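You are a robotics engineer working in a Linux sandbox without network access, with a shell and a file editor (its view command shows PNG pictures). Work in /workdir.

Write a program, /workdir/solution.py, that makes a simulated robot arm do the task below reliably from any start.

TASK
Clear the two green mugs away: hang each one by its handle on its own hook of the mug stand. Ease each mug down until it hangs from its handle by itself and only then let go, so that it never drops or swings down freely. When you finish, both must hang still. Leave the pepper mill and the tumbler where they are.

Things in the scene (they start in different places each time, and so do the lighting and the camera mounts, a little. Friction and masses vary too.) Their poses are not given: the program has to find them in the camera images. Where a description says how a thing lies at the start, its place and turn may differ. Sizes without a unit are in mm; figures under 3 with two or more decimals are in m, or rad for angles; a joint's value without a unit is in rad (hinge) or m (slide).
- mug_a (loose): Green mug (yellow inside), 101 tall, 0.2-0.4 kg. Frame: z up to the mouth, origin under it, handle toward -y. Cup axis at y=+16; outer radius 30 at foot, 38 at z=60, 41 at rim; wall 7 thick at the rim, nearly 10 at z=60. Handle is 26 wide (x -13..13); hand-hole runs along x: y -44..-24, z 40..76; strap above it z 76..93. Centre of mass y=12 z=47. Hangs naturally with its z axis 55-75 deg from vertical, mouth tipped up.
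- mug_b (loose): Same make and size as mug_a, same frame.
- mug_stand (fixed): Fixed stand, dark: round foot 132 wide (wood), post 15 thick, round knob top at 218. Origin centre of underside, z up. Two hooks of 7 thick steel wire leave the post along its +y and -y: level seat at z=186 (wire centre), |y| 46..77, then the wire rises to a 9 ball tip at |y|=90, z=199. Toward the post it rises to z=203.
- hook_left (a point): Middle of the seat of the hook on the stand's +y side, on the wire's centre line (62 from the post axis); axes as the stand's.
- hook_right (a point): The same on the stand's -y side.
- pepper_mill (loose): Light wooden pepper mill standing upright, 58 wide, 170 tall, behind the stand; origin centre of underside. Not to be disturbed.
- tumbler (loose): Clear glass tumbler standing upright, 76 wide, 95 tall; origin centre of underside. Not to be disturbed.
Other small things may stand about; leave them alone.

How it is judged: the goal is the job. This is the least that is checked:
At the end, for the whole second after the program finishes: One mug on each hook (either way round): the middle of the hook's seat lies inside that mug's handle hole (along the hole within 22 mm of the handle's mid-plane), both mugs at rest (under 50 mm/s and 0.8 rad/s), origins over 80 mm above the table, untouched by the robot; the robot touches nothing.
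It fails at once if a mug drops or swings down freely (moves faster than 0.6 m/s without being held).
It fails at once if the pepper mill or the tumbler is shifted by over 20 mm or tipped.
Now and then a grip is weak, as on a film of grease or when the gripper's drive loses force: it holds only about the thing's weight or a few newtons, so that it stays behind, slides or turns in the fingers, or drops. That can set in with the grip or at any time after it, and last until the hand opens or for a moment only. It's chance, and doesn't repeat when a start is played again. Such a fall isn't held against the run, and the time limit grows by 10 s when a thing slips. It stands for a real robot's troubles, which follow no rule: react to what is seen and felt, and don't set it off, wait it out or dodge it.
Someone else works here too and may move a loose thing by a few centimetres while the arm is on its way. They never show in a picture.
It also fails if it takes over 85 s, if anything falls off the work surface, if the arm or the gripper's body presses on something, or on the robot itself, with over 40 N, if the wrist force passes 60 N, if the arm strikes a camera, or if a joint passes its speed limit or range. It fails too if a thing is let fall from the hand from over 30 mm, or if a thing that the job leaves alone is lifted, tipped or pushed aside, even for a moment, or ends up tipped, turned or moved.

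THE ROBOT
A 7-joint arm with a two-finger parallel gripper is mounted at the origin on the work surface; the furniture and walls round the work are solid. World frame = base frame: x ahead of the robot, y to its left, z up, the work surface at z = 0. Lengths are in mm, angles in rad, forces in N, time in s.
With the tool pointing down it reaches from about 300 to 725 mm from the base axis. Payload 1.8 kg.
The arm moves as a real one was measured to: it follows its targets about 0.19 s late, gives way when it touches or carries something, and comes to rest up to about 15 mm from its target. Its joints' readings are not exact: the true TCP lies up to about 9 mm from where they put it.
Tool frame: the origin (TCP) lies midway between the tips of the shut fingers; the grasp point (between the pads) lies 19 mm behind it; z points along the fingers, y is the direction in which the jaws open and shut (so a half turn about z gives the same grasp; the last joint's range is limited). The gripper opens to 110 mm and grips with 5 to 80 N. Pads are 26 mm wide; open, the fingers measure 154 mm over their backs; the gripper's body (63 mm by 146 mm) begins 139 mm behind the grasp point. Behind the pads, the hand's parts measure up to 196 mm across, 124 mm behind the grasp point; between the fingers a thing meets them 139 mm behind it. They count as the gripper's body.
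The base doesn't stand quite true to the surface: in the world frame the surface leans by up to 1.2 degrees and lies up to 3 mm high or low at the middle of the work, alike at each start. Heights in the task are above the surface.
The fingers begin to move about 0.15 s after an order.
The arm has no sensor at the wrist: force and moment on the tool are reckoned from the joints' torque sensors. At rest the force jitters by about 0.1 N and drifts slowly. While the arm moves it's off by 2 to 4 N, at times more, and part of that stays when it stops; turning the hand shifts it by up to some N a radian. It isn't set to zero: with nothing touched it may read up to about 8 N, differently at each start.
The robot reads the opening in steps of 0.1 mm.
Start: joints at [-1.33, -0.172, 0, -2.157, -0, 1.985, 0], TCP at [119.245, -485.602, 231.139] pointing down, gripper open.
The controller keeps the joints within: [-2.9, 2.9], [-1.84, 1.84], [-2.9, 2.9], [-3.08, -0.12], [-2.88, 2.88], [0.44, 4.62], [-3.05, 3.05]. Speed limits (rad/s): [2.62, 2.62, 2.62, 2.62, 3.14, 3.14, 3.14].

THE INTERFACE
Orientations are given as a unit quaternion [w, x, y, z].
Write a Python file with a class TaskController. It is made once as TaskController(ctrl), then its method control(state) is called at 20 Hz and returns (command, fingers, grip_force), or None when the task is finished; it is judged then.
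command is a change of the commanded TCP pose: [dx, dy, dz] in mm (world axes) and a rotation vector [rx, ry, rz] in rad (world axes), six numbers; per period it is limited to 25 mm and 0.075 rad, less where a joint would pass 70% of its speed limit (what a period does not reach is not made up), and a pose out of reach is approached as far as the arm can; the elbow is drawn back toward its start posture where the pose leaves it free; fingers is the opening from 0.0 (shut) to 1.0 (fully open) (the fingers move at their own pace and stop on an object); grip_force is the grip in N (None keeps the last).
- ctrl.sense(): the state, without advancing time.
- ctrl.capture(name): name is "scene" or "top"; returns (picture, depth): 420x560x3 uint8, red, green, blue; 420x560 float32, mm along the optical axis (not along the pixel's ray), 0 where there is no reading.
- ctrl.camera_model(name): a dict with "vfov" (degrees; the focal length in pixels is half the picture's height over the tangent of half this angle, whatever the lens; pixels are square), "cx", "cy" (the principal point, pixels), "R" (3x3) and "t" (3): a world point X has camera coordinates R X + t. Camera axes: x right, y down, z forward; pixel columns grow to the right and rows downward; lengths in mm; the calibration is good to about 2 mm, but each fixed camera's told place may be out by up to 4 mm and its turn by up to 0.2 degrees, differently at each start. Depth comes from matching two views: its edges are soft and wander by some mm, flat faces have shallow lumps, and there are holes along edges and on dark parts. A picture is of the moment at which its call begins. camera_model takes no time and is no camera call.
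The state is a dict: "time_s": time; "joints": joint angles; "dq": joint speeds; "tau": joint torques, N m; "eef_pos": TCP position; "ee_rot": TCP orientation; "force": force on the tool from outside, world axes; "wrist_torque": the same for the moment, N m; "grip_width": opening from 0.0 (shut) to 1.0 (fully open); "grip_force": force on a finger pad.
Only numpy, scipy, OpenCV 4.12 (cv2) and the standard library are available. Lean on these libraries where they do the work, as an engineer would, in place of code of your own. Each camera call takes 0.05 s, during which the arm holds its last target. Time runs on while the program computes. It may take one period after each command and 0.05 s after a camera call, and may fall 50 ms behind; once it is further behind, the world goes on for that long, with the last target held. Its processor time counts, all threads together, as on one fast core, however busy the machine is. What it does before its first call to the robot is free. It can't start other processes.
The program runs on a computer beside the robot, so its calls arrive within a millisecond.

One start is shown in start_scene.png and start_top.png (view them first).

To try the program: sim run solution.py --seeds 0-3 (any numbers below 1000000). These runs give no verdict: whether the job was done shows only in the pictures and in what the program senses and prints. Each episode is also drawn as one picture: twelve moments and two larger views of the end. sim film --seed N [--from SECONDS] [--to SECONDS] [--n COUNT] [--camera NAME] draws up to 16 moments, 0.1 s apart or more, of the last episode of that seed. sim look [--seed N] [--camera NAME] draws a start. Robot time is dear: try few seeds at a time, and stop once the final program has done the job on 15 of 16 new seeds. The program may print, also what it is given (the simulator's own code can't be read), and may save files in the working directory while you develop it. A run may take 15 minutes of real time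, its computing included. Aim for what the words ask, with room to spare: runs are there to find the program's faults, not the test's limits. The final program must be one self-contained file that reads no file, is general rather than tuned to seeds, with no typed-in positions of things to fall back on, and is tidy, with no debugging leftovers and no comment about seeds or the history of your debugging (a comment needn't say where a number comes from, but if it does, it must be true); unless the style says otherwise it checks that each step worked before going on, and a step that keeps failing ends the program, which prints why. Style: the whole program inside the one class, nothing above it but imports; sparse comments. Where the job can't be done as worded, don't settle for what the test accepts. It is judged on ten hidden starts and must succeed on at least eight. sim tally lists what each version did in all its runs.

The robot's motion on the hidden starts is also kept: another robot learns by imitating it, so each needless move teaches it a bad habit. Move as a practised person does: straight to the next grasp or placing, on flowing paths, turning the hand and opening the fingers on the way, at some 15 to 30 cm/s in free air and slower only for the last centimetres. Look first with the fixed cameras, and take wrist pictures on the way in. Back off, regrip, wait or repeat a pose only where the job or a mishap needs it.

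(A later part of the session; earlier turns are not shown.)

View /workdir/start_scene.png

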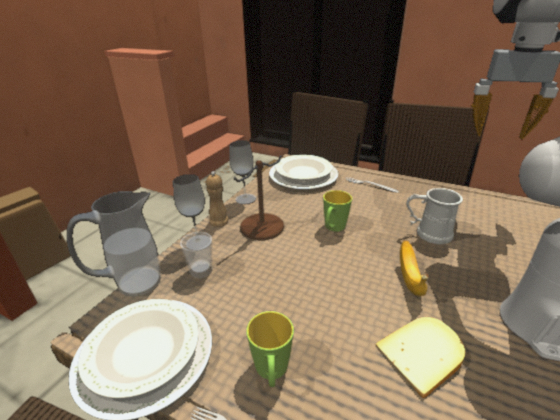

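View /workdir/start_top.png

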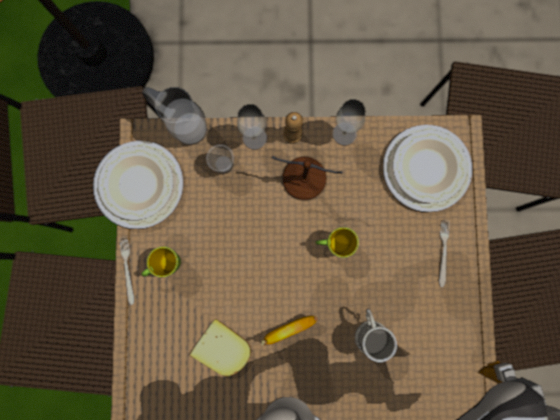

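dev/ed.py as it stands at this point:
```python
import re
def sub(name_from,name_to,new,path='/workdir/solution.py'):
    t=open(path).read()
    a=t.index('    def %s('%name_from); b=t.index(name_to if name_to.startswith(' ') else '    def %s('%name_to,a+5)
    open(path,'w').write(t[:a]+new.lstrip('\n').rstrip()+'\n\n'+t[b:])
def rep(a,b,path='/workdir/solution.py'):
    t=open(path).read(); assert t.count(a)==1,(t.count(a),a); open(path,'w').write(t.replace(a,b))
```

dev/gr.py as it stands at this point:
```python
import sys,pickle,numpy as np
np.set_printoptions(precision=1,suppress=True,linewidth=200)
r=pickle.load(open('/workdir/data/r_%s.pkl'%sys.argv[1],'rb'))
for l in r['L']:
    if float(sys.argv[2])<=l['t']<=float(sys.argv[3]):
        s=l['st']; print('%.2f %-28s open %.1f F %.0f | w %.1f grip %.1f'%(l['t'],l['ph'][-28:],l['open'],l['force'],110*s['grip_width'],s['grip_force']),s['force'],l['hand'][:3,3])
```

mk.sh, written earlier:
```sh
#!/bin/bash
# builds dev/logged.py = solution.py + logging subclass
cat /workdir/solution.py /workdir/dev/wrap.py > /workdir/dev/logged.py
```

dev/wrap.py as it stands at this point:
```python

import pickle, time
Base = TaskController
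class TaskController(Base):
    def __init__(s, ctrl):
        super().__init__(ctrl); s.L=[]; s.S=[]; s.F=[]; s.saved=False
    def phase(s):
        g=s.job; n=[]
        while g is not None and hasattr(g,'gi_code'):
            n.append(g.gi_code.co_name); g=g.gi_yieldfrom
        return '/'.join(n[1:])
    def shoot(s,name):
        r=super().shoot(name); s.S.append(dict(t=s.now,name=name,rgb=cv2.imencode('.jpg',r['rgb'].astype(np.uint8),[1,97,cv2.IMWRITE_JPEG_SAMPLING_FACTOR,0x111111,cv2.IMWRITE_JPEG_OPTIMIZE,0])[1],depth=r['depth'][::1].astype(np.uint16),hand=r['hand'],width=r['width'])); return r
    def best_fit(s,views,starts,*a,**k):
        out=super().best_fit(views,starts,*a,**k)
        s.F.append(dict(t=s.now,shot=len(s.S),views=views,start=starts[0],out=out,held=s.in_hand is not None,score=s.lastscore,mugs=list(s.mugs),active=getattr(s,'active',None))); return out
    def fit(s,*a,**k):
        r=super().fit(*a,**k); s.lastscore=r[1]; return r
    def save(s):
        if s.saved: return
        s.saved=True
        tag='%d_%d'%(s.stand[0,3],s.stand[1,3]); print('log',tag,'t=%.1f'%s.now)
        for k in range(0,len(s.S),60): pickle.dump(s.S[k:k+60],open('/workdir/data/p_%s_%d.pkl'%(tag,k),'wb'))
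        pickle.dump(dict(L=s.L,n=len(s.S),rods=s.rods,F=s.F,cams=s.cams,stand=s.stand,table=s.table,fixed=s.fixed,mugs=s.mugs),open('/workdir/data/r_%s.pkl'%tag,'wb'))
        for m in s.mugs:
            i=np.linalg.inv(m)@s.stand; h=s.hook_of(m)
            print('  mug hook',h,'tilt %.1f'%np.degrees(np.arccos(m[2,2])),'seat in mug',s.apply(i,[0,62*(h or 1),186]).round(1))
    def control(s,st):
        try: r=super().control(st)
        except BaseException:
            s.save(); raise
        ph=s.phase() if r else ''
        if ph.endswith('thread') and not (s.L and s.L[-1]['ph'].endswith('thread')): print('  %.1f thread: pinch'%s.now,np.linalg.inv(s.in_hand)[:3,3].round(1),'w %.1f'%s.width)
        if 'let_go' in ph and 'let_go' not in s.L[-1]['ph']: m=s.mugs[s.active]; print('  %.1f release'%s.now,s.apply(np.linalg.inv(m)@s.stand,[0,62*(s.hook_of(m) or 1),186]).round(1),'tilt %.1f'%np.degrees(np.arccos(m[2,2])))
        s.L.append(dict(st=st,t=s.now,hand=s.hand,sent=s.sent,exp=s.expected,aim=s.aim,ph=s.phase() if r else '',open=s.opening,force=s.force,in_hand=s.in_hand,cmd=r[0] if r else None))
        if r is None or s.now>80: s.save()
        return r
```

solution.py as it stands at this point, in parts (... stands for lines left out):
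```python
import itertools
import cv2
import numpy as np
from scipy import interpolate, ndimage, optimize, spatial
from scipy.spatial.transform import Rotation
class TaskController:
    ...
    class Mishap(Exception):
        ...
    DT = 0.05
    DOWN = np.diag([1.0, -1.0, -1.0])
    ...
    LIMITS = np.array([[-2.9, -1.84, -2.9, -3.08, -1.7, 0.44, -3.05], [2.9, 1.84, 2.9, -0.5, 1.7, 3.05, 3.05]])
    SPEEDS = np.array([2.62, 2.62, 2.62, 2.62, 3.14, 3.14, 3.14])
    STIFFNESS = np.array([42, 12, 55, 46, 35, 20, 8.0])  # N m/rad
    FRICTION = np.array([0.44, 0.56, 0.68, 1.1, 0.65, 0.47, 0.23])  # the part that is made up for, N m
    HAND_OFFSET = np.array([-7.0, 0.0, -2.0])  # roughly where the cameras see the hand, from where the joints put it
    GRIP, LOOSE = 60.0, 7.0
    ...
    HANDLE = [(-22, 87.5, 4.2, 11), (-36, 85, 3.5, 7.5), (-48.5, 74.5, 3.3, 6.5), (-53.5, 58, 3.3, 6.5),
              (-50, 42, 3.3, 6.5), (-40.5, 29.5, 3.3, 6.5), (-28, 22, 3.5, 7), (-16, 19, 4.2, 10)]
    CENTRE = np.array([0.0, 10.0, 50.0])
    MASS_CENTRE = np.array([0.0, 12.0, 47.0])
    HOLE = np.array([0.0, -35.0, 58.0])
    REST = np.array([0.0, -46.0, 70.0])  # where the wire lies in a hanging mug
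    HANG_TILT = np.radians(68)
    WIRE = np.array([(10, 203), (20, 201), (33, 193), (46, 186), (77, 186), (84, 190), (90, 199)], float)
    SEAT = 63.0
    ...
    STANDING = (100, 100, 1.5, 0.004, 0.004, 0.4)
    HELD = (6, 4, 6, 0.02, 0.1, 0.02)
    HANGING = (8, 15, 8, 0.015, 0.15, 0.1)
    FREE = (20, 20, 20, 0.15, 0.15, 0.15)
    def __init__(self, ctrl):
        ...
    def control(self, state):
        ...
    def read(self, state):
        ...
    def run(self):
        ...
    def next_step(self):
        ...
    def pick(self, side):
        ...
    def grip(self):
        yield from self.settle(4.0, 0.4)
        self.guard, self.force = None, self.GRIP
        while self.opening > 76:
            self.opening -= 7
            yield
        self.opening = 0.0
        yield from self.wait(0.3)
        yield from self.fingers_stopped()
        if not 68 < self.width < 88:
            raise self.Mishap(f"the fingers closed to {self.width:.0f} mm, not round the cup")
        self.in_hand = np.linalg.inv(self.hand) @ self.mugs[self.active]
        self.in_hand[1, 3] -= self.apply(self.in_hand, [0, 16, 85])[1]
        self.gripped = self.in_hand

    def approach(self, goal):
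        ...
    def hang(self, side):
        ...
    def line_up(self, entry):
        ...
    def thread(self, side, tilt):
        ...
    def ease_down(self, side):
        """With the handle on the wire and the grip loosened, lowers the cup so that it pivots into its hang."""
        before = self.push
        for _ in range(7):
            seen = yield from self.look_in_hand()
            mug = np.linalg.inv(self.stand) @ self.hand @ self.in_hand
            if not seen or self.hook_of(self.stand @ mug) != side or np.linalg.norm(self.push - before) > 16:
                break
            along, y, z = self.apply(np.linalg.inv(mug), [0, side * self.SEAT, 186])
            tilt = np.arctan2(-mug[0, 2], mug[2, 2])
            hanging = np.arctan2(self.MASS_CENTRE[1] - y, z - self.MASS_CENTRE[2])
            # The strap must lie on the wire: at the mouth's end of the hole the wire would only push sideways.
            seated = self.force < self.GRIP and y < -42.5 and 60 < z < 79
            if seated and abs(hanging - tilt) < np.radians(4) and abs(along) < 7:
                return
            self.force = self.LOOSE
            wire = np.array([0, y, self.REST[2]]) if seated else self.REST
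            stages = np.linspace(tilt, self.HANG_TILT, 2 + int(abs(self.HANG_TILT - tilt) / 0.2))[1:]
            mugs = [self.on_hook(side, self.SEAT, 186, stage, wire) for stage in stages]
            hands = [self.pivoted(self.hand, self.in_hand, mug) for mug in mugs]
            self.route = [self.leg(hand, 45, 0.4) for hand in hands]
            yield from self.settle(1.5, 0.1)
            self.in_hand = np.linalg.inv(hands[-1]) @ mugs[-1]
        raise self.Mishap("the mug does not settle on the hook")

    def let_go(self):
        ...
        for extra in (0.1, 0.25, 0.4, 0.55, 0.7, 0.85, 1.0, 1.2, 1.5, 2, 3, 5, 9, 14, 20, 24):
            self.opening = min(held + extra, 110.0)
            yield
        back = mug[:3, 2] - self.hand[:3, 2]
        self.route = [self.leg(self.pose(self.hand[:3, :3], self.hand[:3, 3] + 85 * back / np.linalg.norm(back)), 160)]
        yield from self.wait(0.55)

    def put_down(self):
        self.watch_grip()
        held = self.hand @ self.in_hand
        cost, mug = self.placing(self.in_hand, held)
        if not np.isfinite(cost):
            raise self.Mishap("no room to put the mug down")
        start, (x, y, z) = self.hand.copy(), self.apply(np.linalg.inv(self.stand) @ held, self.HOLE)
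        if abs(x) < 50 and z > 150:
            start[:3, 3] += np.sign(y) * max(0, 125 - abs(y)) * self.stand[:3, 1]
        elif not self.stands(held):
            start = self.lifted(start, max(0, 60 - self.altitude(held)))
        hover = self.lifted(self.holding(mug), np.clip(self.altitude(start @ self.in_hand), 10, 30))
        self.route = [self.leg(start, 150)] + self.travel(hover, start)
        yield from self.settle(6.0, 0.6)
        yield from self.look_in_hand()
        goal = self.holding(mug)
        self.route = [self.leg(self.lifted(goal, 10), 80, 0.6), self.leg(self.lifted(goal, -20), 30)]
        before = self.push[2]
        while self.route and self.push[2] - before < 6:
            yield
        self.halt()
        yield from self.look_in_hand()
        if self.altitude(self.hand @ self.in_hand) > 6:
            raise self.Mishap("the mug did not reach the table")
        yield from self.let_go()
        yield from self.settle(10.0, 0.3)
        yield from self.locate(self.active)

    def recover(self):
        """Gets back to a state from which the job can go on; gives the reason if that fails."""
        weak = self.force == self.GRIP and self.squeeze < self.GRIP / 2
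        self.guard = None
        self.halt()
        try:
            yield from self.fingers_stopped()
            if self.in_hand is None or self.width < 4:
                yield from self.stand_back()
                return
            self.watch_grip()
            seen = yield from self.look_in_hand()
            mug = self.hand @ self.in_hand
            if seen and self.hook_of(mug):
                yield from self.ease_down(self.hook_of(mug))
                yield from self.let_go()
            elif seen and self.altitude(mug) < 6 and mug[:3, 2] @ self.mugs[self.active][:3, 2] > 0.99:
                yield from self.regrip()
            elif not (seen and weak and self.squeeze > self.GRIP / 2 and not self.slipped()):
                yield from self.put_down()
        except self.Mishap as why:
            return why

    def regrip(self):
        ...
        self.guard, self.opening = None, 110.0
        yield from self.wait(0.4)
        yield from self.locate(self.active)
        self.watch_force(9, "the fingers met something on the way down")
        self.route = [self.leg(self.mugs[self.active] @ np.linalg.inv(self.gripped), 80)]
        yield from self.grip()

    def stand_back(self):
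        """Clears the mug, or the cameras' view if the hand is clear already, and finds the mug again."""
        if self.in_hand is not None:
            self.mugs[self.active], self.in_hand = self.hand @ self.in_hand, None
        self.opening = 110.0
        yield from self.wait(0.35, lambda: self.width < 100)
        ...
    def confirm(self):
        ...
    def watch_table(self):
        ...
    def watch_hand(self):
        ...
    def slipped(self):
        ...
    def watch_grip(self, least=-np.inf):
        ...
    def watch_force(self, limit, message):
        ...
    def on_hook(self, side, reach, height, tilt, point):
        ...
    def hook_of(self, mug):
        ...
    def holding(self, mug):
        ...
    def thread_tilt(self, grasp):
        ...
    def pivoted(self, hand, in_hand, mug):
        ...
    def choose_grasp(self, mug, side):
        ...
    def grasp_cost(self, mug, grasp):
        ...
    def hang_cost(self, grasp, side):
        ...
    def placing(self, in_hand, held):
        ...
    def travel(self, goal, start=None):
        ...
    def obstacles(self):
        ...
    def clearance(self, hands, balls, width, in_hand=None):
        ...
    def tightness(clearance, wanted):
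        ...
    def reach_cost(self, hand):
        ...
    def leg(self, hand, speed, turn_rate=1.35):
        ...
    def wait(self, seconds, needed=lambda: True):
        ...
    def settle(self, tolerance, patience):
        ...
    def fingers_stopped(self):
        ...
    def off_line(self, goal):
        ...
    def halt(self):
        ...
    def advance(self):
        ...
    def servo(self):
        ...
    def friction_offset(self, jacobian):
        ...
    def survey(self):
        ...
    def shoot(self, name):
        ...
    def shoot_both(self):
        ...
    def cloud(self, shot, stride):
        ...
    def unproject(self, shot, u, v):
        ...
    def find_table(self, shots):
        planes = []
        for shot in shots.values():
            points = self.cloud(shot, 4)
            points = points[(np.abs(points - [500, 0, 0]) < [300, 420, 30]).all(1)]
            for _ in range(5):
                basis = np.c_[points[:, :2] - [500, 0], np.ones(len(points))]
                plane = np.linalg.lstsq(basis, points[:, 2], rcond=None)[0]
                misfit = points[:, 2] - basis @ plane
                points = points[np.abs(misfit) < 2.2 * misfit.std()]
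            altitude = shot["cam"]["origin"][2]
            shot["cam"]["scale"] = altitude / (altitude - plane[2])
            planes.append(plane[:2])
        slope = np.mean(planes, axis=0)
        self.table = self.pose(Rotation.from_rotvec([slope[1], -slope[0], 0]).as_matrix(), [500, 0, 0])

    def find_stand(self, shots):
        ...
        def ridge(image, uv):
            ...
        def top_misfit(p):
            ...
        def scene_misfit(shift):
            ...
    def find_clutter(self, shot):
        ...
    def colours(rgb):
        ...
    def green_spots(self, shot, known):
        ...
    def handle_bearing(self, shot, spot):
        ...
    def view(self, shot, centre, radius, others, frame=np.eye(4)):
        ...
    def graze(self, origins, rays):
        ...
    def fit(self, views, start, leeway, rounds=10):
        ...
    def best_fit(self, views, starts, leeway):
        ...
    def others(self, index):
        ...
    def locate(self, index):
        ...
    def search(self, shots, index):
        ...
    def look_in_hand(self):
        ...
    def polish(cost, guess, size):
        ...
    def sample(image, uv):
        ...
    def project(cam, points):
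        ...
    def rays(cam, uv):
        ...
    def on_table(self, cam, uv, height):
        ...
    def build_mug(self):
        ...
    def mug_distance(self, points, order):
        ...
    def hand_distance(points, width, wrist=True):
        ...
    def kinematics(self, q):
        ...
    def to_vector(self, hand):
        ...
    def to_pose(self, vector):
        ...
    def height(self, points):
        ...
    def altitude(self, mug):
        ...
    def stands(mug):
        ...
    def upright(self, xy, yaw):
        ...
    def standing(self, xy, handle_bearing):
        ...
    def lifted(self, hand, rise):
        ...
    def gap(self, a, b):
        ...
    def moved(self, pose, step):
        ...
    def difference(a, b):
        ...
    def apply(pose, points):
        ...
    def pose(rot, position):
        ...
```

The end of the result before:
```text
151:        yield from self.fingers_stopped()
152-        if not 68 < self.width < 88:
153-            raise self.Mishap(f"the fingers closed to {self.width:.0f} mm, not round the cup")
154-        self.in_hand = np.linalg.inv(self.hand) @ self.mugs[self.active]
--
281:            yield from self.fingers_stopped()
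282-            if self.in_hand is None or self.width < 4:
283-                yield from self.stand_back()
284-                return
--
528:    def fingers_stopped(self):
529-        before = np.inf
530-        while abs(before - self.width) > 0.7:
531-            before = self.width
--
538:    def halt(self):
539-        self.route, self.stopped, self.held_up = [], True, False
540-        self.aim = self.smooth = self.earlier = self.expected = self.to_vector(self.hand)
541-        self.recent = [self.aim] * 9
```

```bash
cd /workdir/dev && cat > e8.py <<'E'
from ed import *
rep('''        self.opening = 0.0
        yield from self.wait(0.3)
''','''        self.opening = 0.0
        yield from self.wait(0.25)
''')
rep('''    def put_down(self):
        self.watch_grip()
''','''    def put_down(self):
        self.force = self.GRIP
        self.watch_grip()
''')
rep('''        for _ in range(7):
            seen''','''        for _ in range(5):
            seen''')
rep('''            seated = self.force < self.GRIP and y < -42.5 and 60 < z < 79
''','''            borne = self.push[2] - before[2] > 6
            seated = self.force == self.LOOSE and y < (-39.5 if borne else -42.5) and 60 < z < 80
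''')
E
python3 e8.py
cat > wrap.py <<'E'

import pickle, time
Base = TaskController
FAULTS = []
class TaskController(Base):
    def __init__(s, ctrl):
        super().__init__(ctrl); s.L=[]; s.S=[]; s.F=[]; s.saved=False; s.todo=list(FAULTS); s.fault=None; s.count={}; s.armed=None
    def phase(s):
        g=s.job; n=[]
        while g is not None and hasattr(g,'gi_code'):
            n.append(g.gi_code.co_name); g=g.gi_yieldfrom
        return '/'.join(k for k in n[1:] if k!='next_step')
    def shoot(s,name):
        r=super().shoot(name); s.S.append(dict(t=s.now,name=name,rgb=cv2.imencode('.jpg',r['rgb'].astype(np.uint8),[1,97,cv2.IMWRITE_JPEG_SAMPLING_FACTOR,0x111111,cv2.IMWRITE_JPEG_OPTIMIZE,0])[1],depth=r['depth'][::1].astype(np.uint16),hand=r['hand'],width=r['width'])); return r
    def best_fit(s,views,starts,*a,**k):
        out=super().best_fit(views,starts,*a,**k)
        s.F.append(dict(t=s.now,shot=len(s.S),views=views,start=starts[0],out=out,held=s.in_hand is not None,score=s.lastscore,mugs=list(s.mugs),active=getattr(s,'active',None),ph=s.L[-1]['ph'] if s.L else '')); return out
    def fit(s,*a,**k):
        r=super().fit(*a,**k); s.lastscore=r[1]; return r
    def save(s):
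        if s.saved: return
        s.saved=True
        tag='%d_%d'%(s.stand[0,3],s.stand[1,3]); print('log',tag,'t=%.1f'%s.now)
        for k in range(0,len(s.S),60): pickle.dump(s.S[k:k+60],open('/workdir/data/p_%s_%d.pkl'%(tag,k),'wb'))
        pickle.dump(dict(L=s.L,n=len(s.S),rods=s.rods,F=s.F,cams=s.cams,stand=s.stand,table=s.table,fixed=s.fixed,mugs=s.mugs),open('/workdir/data/r_%s.pkl'%tag,'wb'))
        for m in s.mugs:
            i=np.linalg.inv(m)@s.stand; h=s.hook_of(m)
            print('  mug hook',h,'tilt %.1f'%np.degrees(np.arccos(m[2,2])),'seat in mug',s.apply(i,[0,62*(h or 1),186]).round(1))
    def control(s,st):
        if s.fault and s.fault.get('hide'): st=dict(st,grip_force=60.0 if st['grip_width']>0.5 and s.force==60 else st['grip_force'])
        try: r=super().control(st)
        except BaseException:
            s.save(); raise
        ph=s.phase() if r else ''; last=s.L[-1]['ph'] if s.L else ''
        for name in ph.split('/'):
            if name not in last.split('/') and not (name in('line_up',) and 'look' in last):
                s.count[name]=s.count.get(name,0)+1
                if s.todo and not s.armed and s.todo[0]['at']==name and s.count[name]>=s.todo[0].get('n',1): s.armed=dict(s.todo.pop(0)); s.armed['t']=s.now+s.armed['delay']
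                if name in('recover','regrip','put_down','stand_back','search','pick') and (FAULTS or name!='pick'): print('  %.1f'%s.now,ph)
        if s.armed and s.now>=s.armed['t']: s.fault,s.armed=s.armed,None; s.fault['w']=s.width; print('  %.1f INJECT'%s.now,s.fault['mode'])
        if s.fault and (s.opening>50 or s.now>s.fault['t']+s.fault.get('dur',99)): s.fault=None
        if s.fault and r:
            if s.fault['mode']=='open': r=(r[0],88/110,5.0)
            else:
                s.fault['o']=s.fault.get('o',s.fault['w']+2.5)+np.clip(0.06*(s.real-s.fault.get('pad',1.5)),-0.15,0.15); r=(r[0],s.fault['o']/110,5.0)
        s.real=s.ctrl.sense()['grip_force']
        if ph.endswith('thread') and not last.endswith('thread'): print('  %.1f thread: pinch'%s.now,np.linalg.inv(s.in_hand)[:3,3].round(1),'w %.1f'%s.width)
        if 'let_go' in ph and 'let_go' not in last: m=s.mugs[s.active]; print('  %.1f release'%s.now,s.apply(np.linalg.inv(m)@s.stand,[0,62*(s.hook_of(m) or 1),186]).round(1),'tilt %.1f'%np.degrees(np.arccos(m[2,2])))
        s.L.append(dict(st=st,t=s.now,hand=s.hand,sent=s.sent,exp=s.expected,aim=s.aim,ph=ph,open=s.opening,force=s.force,in_hand=s.in_hand,cmd=r[0] if r else None))
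        if r is None or s.now>80: s.save()
        return r
E
cat > inj.sh <<'E'
#!/bin/bash
# inj.sh name seed "faults"
cat /workdir/solution.py /workdir/dev/wrap.py | sed "s/^FAULTS = .*/FAULTS = $3/" > /workdir/dev/inj_$1.py
cd /workdir; sim run dev/inj_$1.py --seeds $2
E
chmod +x inj.sh; cd ..; rm -f data/p_629_72_*; dev/mk.sh; time sim run dev/logged.py --seeds 5-6
```

```text
seed 5: ran (28.21 s, 0.26 s of it while the program computed)
  peaks (forces smoothed over 0.04 s; joint_speed as a share of its limit): {'wrist_N': 5.77, 'joint_speed': 0.35}
  printed:
    5.2 s: the grip went weak
      5.2 recover/fingers_stopped
      5.4 recover/regrip/wait
      9.6 thread: pinch [-3.4 15.2 77.2] w 74.7
      13.7 release [  1.3 -43.4  70.7] tilt 67.1
      20.9 thread: pinch [ 1.8 18.  80.4] w 75.2
      24.2 release [ -1.2 -43.9  69.6] tilt 70.3
    Both mugs hang.
    log 578_94 t=26.8
      mug hook -1 tilt 55.9 seat in mug [  1.9 -39.5  79.7]
      mug hook 1 tilt 64.6 seat in mug [ -0.3 -44.3  72. ]
seed 6: ran (34.13 s, 0.17 s of it while the program computed)
  peaks (forces smoothed over 0.04 s; joint_speed as a share of its limit): {'wrist_N': 6.69, 'joint_speed': 0.41}
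  printed:
    6.9 s: the mug slipped in the fingers
      6.9 recover/fingers_stopped
      7.3 recover/put_down/settle
      9.8 release [  43.5 -303.1  119.8] tilt 19.1
      16.7 thread: pinch [ 2.4 20.9 74.4] w 77.0
      19.8 release [  2.3 -44.8  67.7] tilt 69.9
      27.0 thread: pinch [ 3.1 19.9 81.1] w 77.0
      30.2 release [ -1.8 -45.7  72.3] tilt 68.7
    Both mugs hang.
    log 585_80 t=32.8
      mug hook -1 tilt 65.3 seat in mug [  5.4 -46.8  71.7]
      mug hook 1 tilt 64.2 seat in mug [ -0.6 -45.5  73.7]
seed 5 drawn, picture: /workdir/pics/film_20_5.png
seed 6 drawn, picture: /workdir/pics/film_20_6.png
2 run

real	1m47.123s
user	0m0.023s
sys	0m0.011s
```

View /workdir/pics/film_20_6.png

```bash
cd /workdir/dev && python3 gr.py 585_80 4.6 11 | awk 'NR%2==0'; cat show.py; python3 - <<'E'
import pickle,numpy as np
np.set_printoptions(precision=1,suppress=True,linewidth=200)
from scipy.spatial.transform import Rotation as R
r=pickle.load(open('/workdir/data/r_585_80.pkl','rb'));L=r['L'];T=np.array([l['t'] for l in L])
for f in r['F']:
    if 4<f['t']<13:
        h=L[np.abs(T-f['t']).argmin()]['hand'];m=(h if f['held'] else r['stand'])@f['out'][0]
        print('%.2f'%f['t'],f['held'],f['out'][1],'%.0f/%d'%(f['score'],sum(len(v[0]) for v in f['views'])),m[:3,3],'rot',R.from_matrix(m[:3,:3]).as_euler('ZXY',degrees=True),'pinch',np.linalg.inv(f['out'][0])[:3,3])
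E
```

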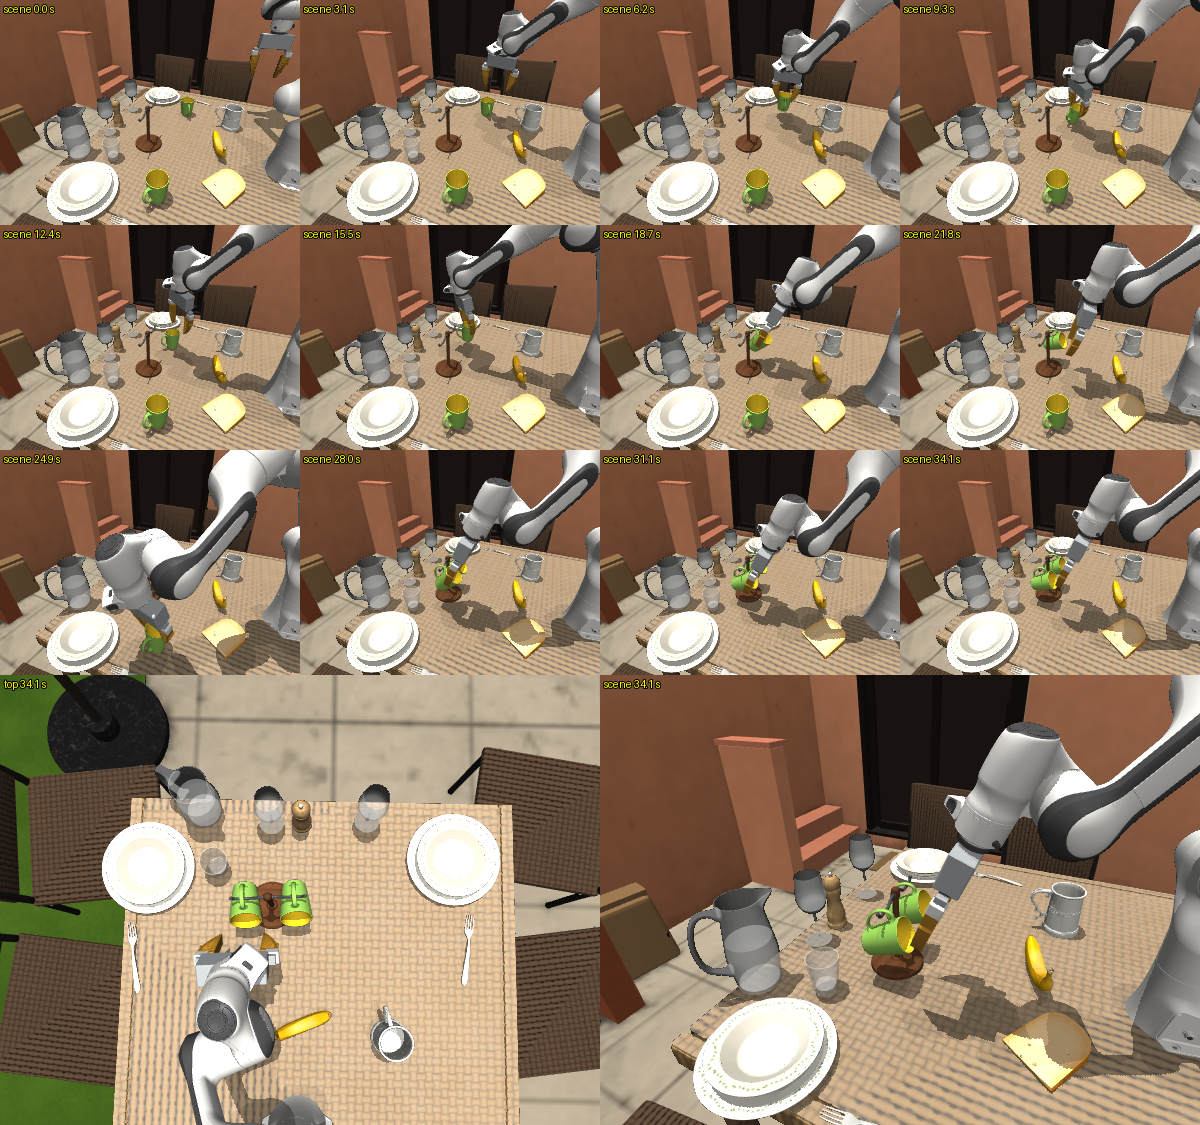

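```text
4.67 pick/grip/settle/wait        open 110.0 F 60 | w 109.9 grip 0.0 [-4.4 -3.6  2.4] [ 492.4 -281.1   92.5]
4.78 pick/grip/settle/wait        open 110.0 F 60 | w 109.9 grip 0.0 [-5.5 -4.1  2.3] [ 495.5 -280.8   84.5]
4.88 pick/grip/settle/wait        open 110.0 F 60 | w 109.9 grip 0.0 [-4.8 -2.5  1.2] [ 497.7 -280.6   77.2]
4.97 pick/grip                    open 96.0 F 60 | w 109.9 grip 0.0 [-5.1 -4.4  1.7] [ 499.5 -280.5   72.3]
5.08 pick/grip                    open 82.0 F 60 | w 109.9 grip 0.0 [-5.2 -3.5  1.6] [ 500.2 -281.3   70.6]
5.17 pick/grip/wait               open 0.0 F 60 | w 99.6 grip 0.0 [-4.8 -3.7  1.5] [ 500.1 -282.4   70.8]
5.28 pick/grip/wait               open 0.0 F 60 | w 86.0 grip 0.3 [-4.8 -3.9  1.4] [ 500.2 -282.8   71. ]
5.38 pick/grip/wait               open 0.0 F 60 | w 76.6 grip 59.8 [-5.8 -2.9  0.4] [ 500.5 -283.    71.1]
5.47 hang/line_up                 open 0.0 F 60 | w 76.6 grip 59.8 [-5.7 -3.   0.9] [ 500.5 -283.    71.1]
5.58 hang/line_up                 open 0.0 F 60 | w 76.6 grip 59.8 [-5.6 -3.2  0.8] [ 500.6 -283.    71.2]
5.67 hang/line_up                 open 0.0 F 60 | w 76.6 grip 59.8 [-5.  -2.8 -0.3] [ 500.6 -282.9   71.3]
5.78 hang/line_up                 open 0.0 F 60 | w 76.6 grip 59.8 [-6.1 -2.7 -1.6] [ 501.2 -282.5   72.4]
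5.88 hang/line_up                 open 0.0 F 60 | w 76.6 grip 59.8 [-3.7 -3.3 -2.8] [ 501.6 -282.    76.6]
5.97 hang/line_up                 open 0.0 F 60 | w 76.6 grip 59.8 [-4.5 -2.6 -3.3] [ 501.3 -281.1   85.2]
6.12 hang/line_up                 open 0.0 F 60 | w 76.6 grip 59.8 [-4.3 -4.3 -1. ] [ 505.  -274.1  103.5]
6.28 hang/line_up                 open 0.0 F 60 | w 76.6 grip 59.8 [-4.  -3.  -1.1] [ 509.7 -260.3  117.5]
6.38 hang/line_up                 open 0.0 F 60 | w 76.6 grip 59.8 [-6.  -3.4 -1.9] [ 509.7 -249.9  120.9]
6.47 hang/line_up                 open 0.0 F 60 | w 76.6 grip 59.8 [-6.4 -3.9 -2.4] [ 509.2 -239.3  122.2]
6.58 hang/line_up                 open 0.0 F 60 | w 76.6 grip 59.8 [-4.8 -2.9 -2.7] [ 510.7 -226.3  124.9]
6.72 hang/line_up                 open 0.0 F 60 | w 76.5 grip 59.8 [-6.2 -3.3 -2.8] [ 517.5 -202.4  133. ]
6.88 hang/line_up                 open 0.0 F 60 | w 76.5 grip 59.8 [-5.9 -2.  -3.3] [ 522.8 -181.1  140.1]
7.03 look_in_hand/shoot_both/wait open 0.0 F 60 | w 76.5 grip 59.8 [-6.  -1.4 -2.7] [ 523.7 -166.5  143.6]
7.17 recover/look_in_hand         open 0.0 F 60 | w 76.5 grip 59.8 [-7.4 -1.3 -2.4] [ 522.4 -163.5  144.8]
7.28 recover/put_down/settle      open 0.0 F 60 | w 76.5 grip 59.8 [-6.1  0.3 -1.8] [ 521.3 -167.   144.2]
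7.38 recover/put_down/settle      open 0.0 F 60 | w 76.5 grip 59.8 [-6.1 -1.2 -2.6] [ 520.2 -173.8  142.6]
7.47 recover/put_down/settle      open 0.0 F 60 | w 76.5 grip 59.8 [-6.2 -1.3 -2.2] [ 520.8 -179.1  140.3]
7.58 recover/put_down/settle/wait open 0.0 F 60 | w 76.6 grip 59.8 [-5.3 -2.3 -1.1] [ 522.6 -180.5  137.8]
7.67 recover/put_down/settle/wait open 0.0 F 60 | w 76.6 grip 59.8 [-5.3 -1.4 -0.9] [ 521.3 -179.3  132.8]
7.78 recover/put_down/settle/wait open 0.0 F 60 | w 76.5 grip 59.8 [-5.9 -2.3 -2.1] [ 518.4 -173.9  124.5]
7.88 recover/put_down/settle/wait open 0.0 F 60 | w 76.5 grip 59.8 [-6.9  0.  -0.9] [ 517.1 -167.3  114.8]
8.03 look_in_hand/shoot_both/wait open 0.0 F 60 | w 76.5 grip 59.8 [-6.9  0.1 -1.1] [ 518.7 -162.1  102.4]
8.18 ecover/put_down/look_in_hand open 0.0 F 60 | w 76.6 grip 59.8 [-7.1 -1.9 -1.6] [ 520.8 -163.3   97.4]
8.28 ecover/put_down/look_in_hand open 0.0 F 60 | w 76.6 grip 59.8 [-6.8 -0.9 -1.5] [ 520.9 -164.8   97.7]
8.38 ecover/put_down/look_in_hand open 0.0 F 60 | w 76.6 grip 59.8 [-6.6 -0.7 -1.9] [ 521.3 -164.8   98.2]
8.47 recover/put_down             open 0.0 F 60 | w 76.6 grip 59.8 [-6.7 -0.5 -2. ] [ 521.5 -164.    98.2]
8.57 recover/put_down             open 0.0 F 60 | w 76.5 grip 59.8 [-6.8 -0.4 -1.7] [ 521.8 -163.5   98.5]
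8.68 recover/put_down             open 0.0 F 60 | w 76.6 grip 59.8 [-6.6  0.2 -2. ] [ 522.  -163.8   99.2]
8.78 recover/put_down             open 0.0 F 60 | w 76.6 grip 59.8 [-6.  -0.2 -1.1] [ 521.3 -164.6   98.8]
8.88 recover/put_down             open 0.0 F 60 | w 76.6 grip 59.8 [-6.5 -1.5 -0.4] [ 519.5 -165.    96.8]
8.97 recover/put_down             open 0.0 F 60 | w 76.6 grip 59.8 [-5.8  0.3 -1. ] [ 518.9 -165.    92.9]
9.07 recover/put_down             open 0.0 F 60 | w 76.6 grip 59.8 [-5.1 -1.1 -1.1] [ 519.1 -165.2   87.2]
9.18 recover/put_down             open 0.0 F 60 | w 76.6 grip 59.8 [-7.1 -1.9 -2. ] [ 519.5 -165.1   80.9]
9.28 recover/put_down             open 0.0 F 60 | w 76.5 grip 59.8 [-5.6 -2.9 -1.2] [ 519.9 -165.1   75.5]
9.38 recover/put_down             open 0.0 F 60 | w 76.5 grip 59.9 [-6.2 -3.5 -0.9] [ 522.2 -166.1   75. ]
9.47 recover/put_down             open 0.0 F 60 | w 76.5 grip 59.8 [-7.7 -2.3  3.3] [ 524.5 -167.    74.7]
9.62 look_in_hand/shoot_both/wait open 0.0 F 60 | w 76.5 grip 59.7 [-7.9 -1.2  7.6] [ 528.1 -168.6   74.4]
9.78 recover/put_down/let_go      open 76.6 F 5 | w 76.5 grip 59.9 [-6.3 -1.   0.1] [ 529.2 -169.2   74.9]
9.88 recover/put_down/let_go      open 76.9 F 5 | w 78.4 grip 5.0 [-5.7 -0.9 -0.7] [ 529.3 -169.    74.9]
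9.97 recover/put_down/let_go      open 77.2 F 5 | w 78.4 grip 5.0 [-6.5 -0.6 -1. ] [ 529.4 -168.6   74.9]
10.07 recover/put_down/let_go      open 77.5 F 5 | w 78.4 grip 5.0 [-6.4 -0.2 -0.8] [ 529.4 -168.7   74.9]
10.18 recover/put_down/let_go      open 78.0 F 5 | w 78.4 grip 5.0 [-6.5 -0.3 -0.1] [ 529.3 -168.8   74.9]
10.28 recover/put_down/let_go      open 79.5 F 5 | w 78.4 grip 5.0 [-5.7 -0.6 -0.1] [ 529.2 -168.8   74.8]
10.38 recover/put_down/let_go      open 85.5 F 5 | w 78.4 grip 5.0 [-6.4 -1.3  0.1] [ 528.7 -168.3   74.8]
10.47 recover/put_down/let_go      open 96.5 F 5 | w 79.2 grip 0.6 [-5.9 -0.9  0.4] [ 527.7 -167.7   74.8]
10.57 recover/put_down/let_go/wait open 100.5 F 5 | w 83.8 grip 0.5 [-5.4 -1.3  0.7] [ 526.5 -167.2   75.1]
10.68 recover/put_down/let_go/wait open 100.5 F 5 | w 93.4 grip 0.4 [-6.3 -1.4  0.8] [ 525.7 -167.3   75.7]
10.78 recover/put_down/let_go/wait open 100.5 F 5 | w 99.6 grip 0.1 [-7.4 -1.3  0.2] [ 524.4 -167.7   76.2]
10.88 recover/put_down/let_go/wait open 100.5 F 5 | w 100.4 grip 0.1 [-6.6 -1.5 -0.2] [ 523.1 -168.    77.9]
10.97 recover/put_down/let_go/wait open 100.5 F 5 | w 100.5 grip 0.2 [-7.  -2.  -1.7] [ 522.4 -167.6   83. ]
import sys
from off import *
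def get(tag):
    d=pickle.load(open('/workdir/data/r_%s.pkl'%tag,'rb')); c=TC(None)
    for k in('cams','stand','table','fixed','mugs'): setattr(c,k,d[k])
    if 'n' in d:
        c.rods=d['rods']; d['S']=[x for k in range(0,d['n'],60) for x in pickle.load(open('/workdir/data/p_%s_%d.pkl'%(tag,k),'rb'))]
        for x in d['S']: x['rgb']=cv2.imdecode(x['rgb'],1)
    return d,c
if __name__=='__main__':
  d,c=get(sys.argv[1]); t0,t1=map(float,sys.argv[2:4]); T=[]
  for f in d['F']:
    if not t0<=f['t']<=t1: continue
    m,good=f['out']; row=[]; n=[len(v[0]) for v in f['views']]
    dd=c.difference(m,f['start']); print('%.2f'%f['t'],'held' if f['held'] else '',good,n,[len(v[3]) for v in f['views']],'%.2f'%(f['score']/max(1,sum(n))),c.apply(m,c.HOLE),'moved',c.apply(m,c.HOLE)-c.apply(f['start'],c.HOLE),np.degrees(dd[3:]))
    for sh,v in zip(d['S'][f['shot']-2:f['shot']],f['views']):
        fr=sh['hand'] if f['held'] else np.eye(4); M=fr@m
        t=overlay(c,sh['name'],sh['rgb'],c.apply(M,c.CENTRE),50,3,[M],c.apply(fr,v[0]+v[1]*700)); cv2.putText(t,'%.2f %s'%(f['t'],good),(5,20),0,.6,(255,255,255),2); row.append(t)
    T.append(np.hstack(row))
  T=T[::1+(len(T)-1)//18]; T+=[T[0]*0]*(-len(T)%3)
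  cv2.imwrite('/workdir/pics/e.png',np.vstack([np.hstack(T[k:k+3]) for k in range(0,len(T),3)]))
4.22 False True 87/96 [ 493.5 -265.9   -6.5] rot [-165.1   -0.6   -0.8] pinch [-177.7 -311.6    5.8]
4.53 False True 85/90 [ 493.5 -266.5   -6.8] rot [-163.6   -0.6   -0.7] pinch [-186.  -307.4    6.1]
6.28 True True 77/79 [ 520.7 -242.1   39.8] rot [-173.6    2.4    4.9] pinch [ 6.4 20.  77.7]
6.88 True False 50/78 [ 567.4 -161.    72.3] rot [153.2 -11.1  14.9] pinch [10.7 24.3 79.3]
6.92 True True 54/78 [ 564.1 -159.2   69. ] rot [164.4  -5.9  11.5] pinch [19.1 18.9 80.3]
7.17 True False 58/89 [ 567.1 -133.9   84. ] rot [163.3 -15.8  15.2] pinch [14.8 23.2 76.3]
7.22 True False 59/89 [ 563.6 -132.9   83.5] rot [167.5 -15.   11.6] pinch [19.  23.1 74.9]
7.28 True True 62/89 [ 559.7 -142.    76.3] rot [171.2  -6.9   6.3] pinch [26.  22.1 74.4]
8.18 True False 48/72 [ 547.4 -143.1   23.3] rot [172.   -1.   -1.1] pinch [24.9 22.4 74. ]
8.22 True False 39/72 [ 548.9 -125.8   35.5] rot [177.9 -12.   11.8] pinch [12.  25.7 72.6]
8.28 True False 44/72 [ 552.5 -158.    15.9] rot [168.4   3.2   2.8] pinch [25.7 17.6 82.2]
8.32 True False 45/72 [ 548.1 -118.9   42.1] rot [-176.7  -15.7   17.8] pinch [ 8.1 27.7 71.9]
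8.38 True False 40/72 [ 545.9 -153.5   20.1] rot [-176.2   13.3    0. ] pinch [25.3 27.4 73.8]
8.43 True False 47/72 [ 540.6 -107.1   62. ] rot [-156.5  -53.9   25.4] pinch [11.8 -2.8 69.5]
9.72 True False 42/66 [ 557.7 -147.9    3.2] rot [170.5  -2.2   0.6] pinch [23.9 22.9 72.8]
9.78 True True 51/66 [ 563.8 -138.1   13. ] rot [161.4 -13.6  13.6] pinch [ 5.9 24.9 73.1]
11.68 False True 120/136 [ 559.4 -144.4   -4. ] rot [140.2  -1.5  -3.9] pinch [ 123.9 -189.8   -8.9]
11.88 False True 117/134 [ 560.1 -146.6   -5.1] rot [138.9  -0.7  -3.1] pinch [ 130.6 -188.    -3.9]
12.18 False True 124/140 [ 560.2 -147.3   -5.6] rot [138.9  -0.7  -3.2] pinch [ 131.  -188.6   -3.6]
12.47 False True 128/143 [ 560.6 -148.1   -6.4] rot [139.1  -0.7  -3.2] pinch [ 131.3 -189.3   -3.1]
12.78 False True 131/144 [ 559.3 -146.    -4.8] rot [139.5  -0.2  -3.2] pinch [ 127.4 -189.5   -2.6]
```

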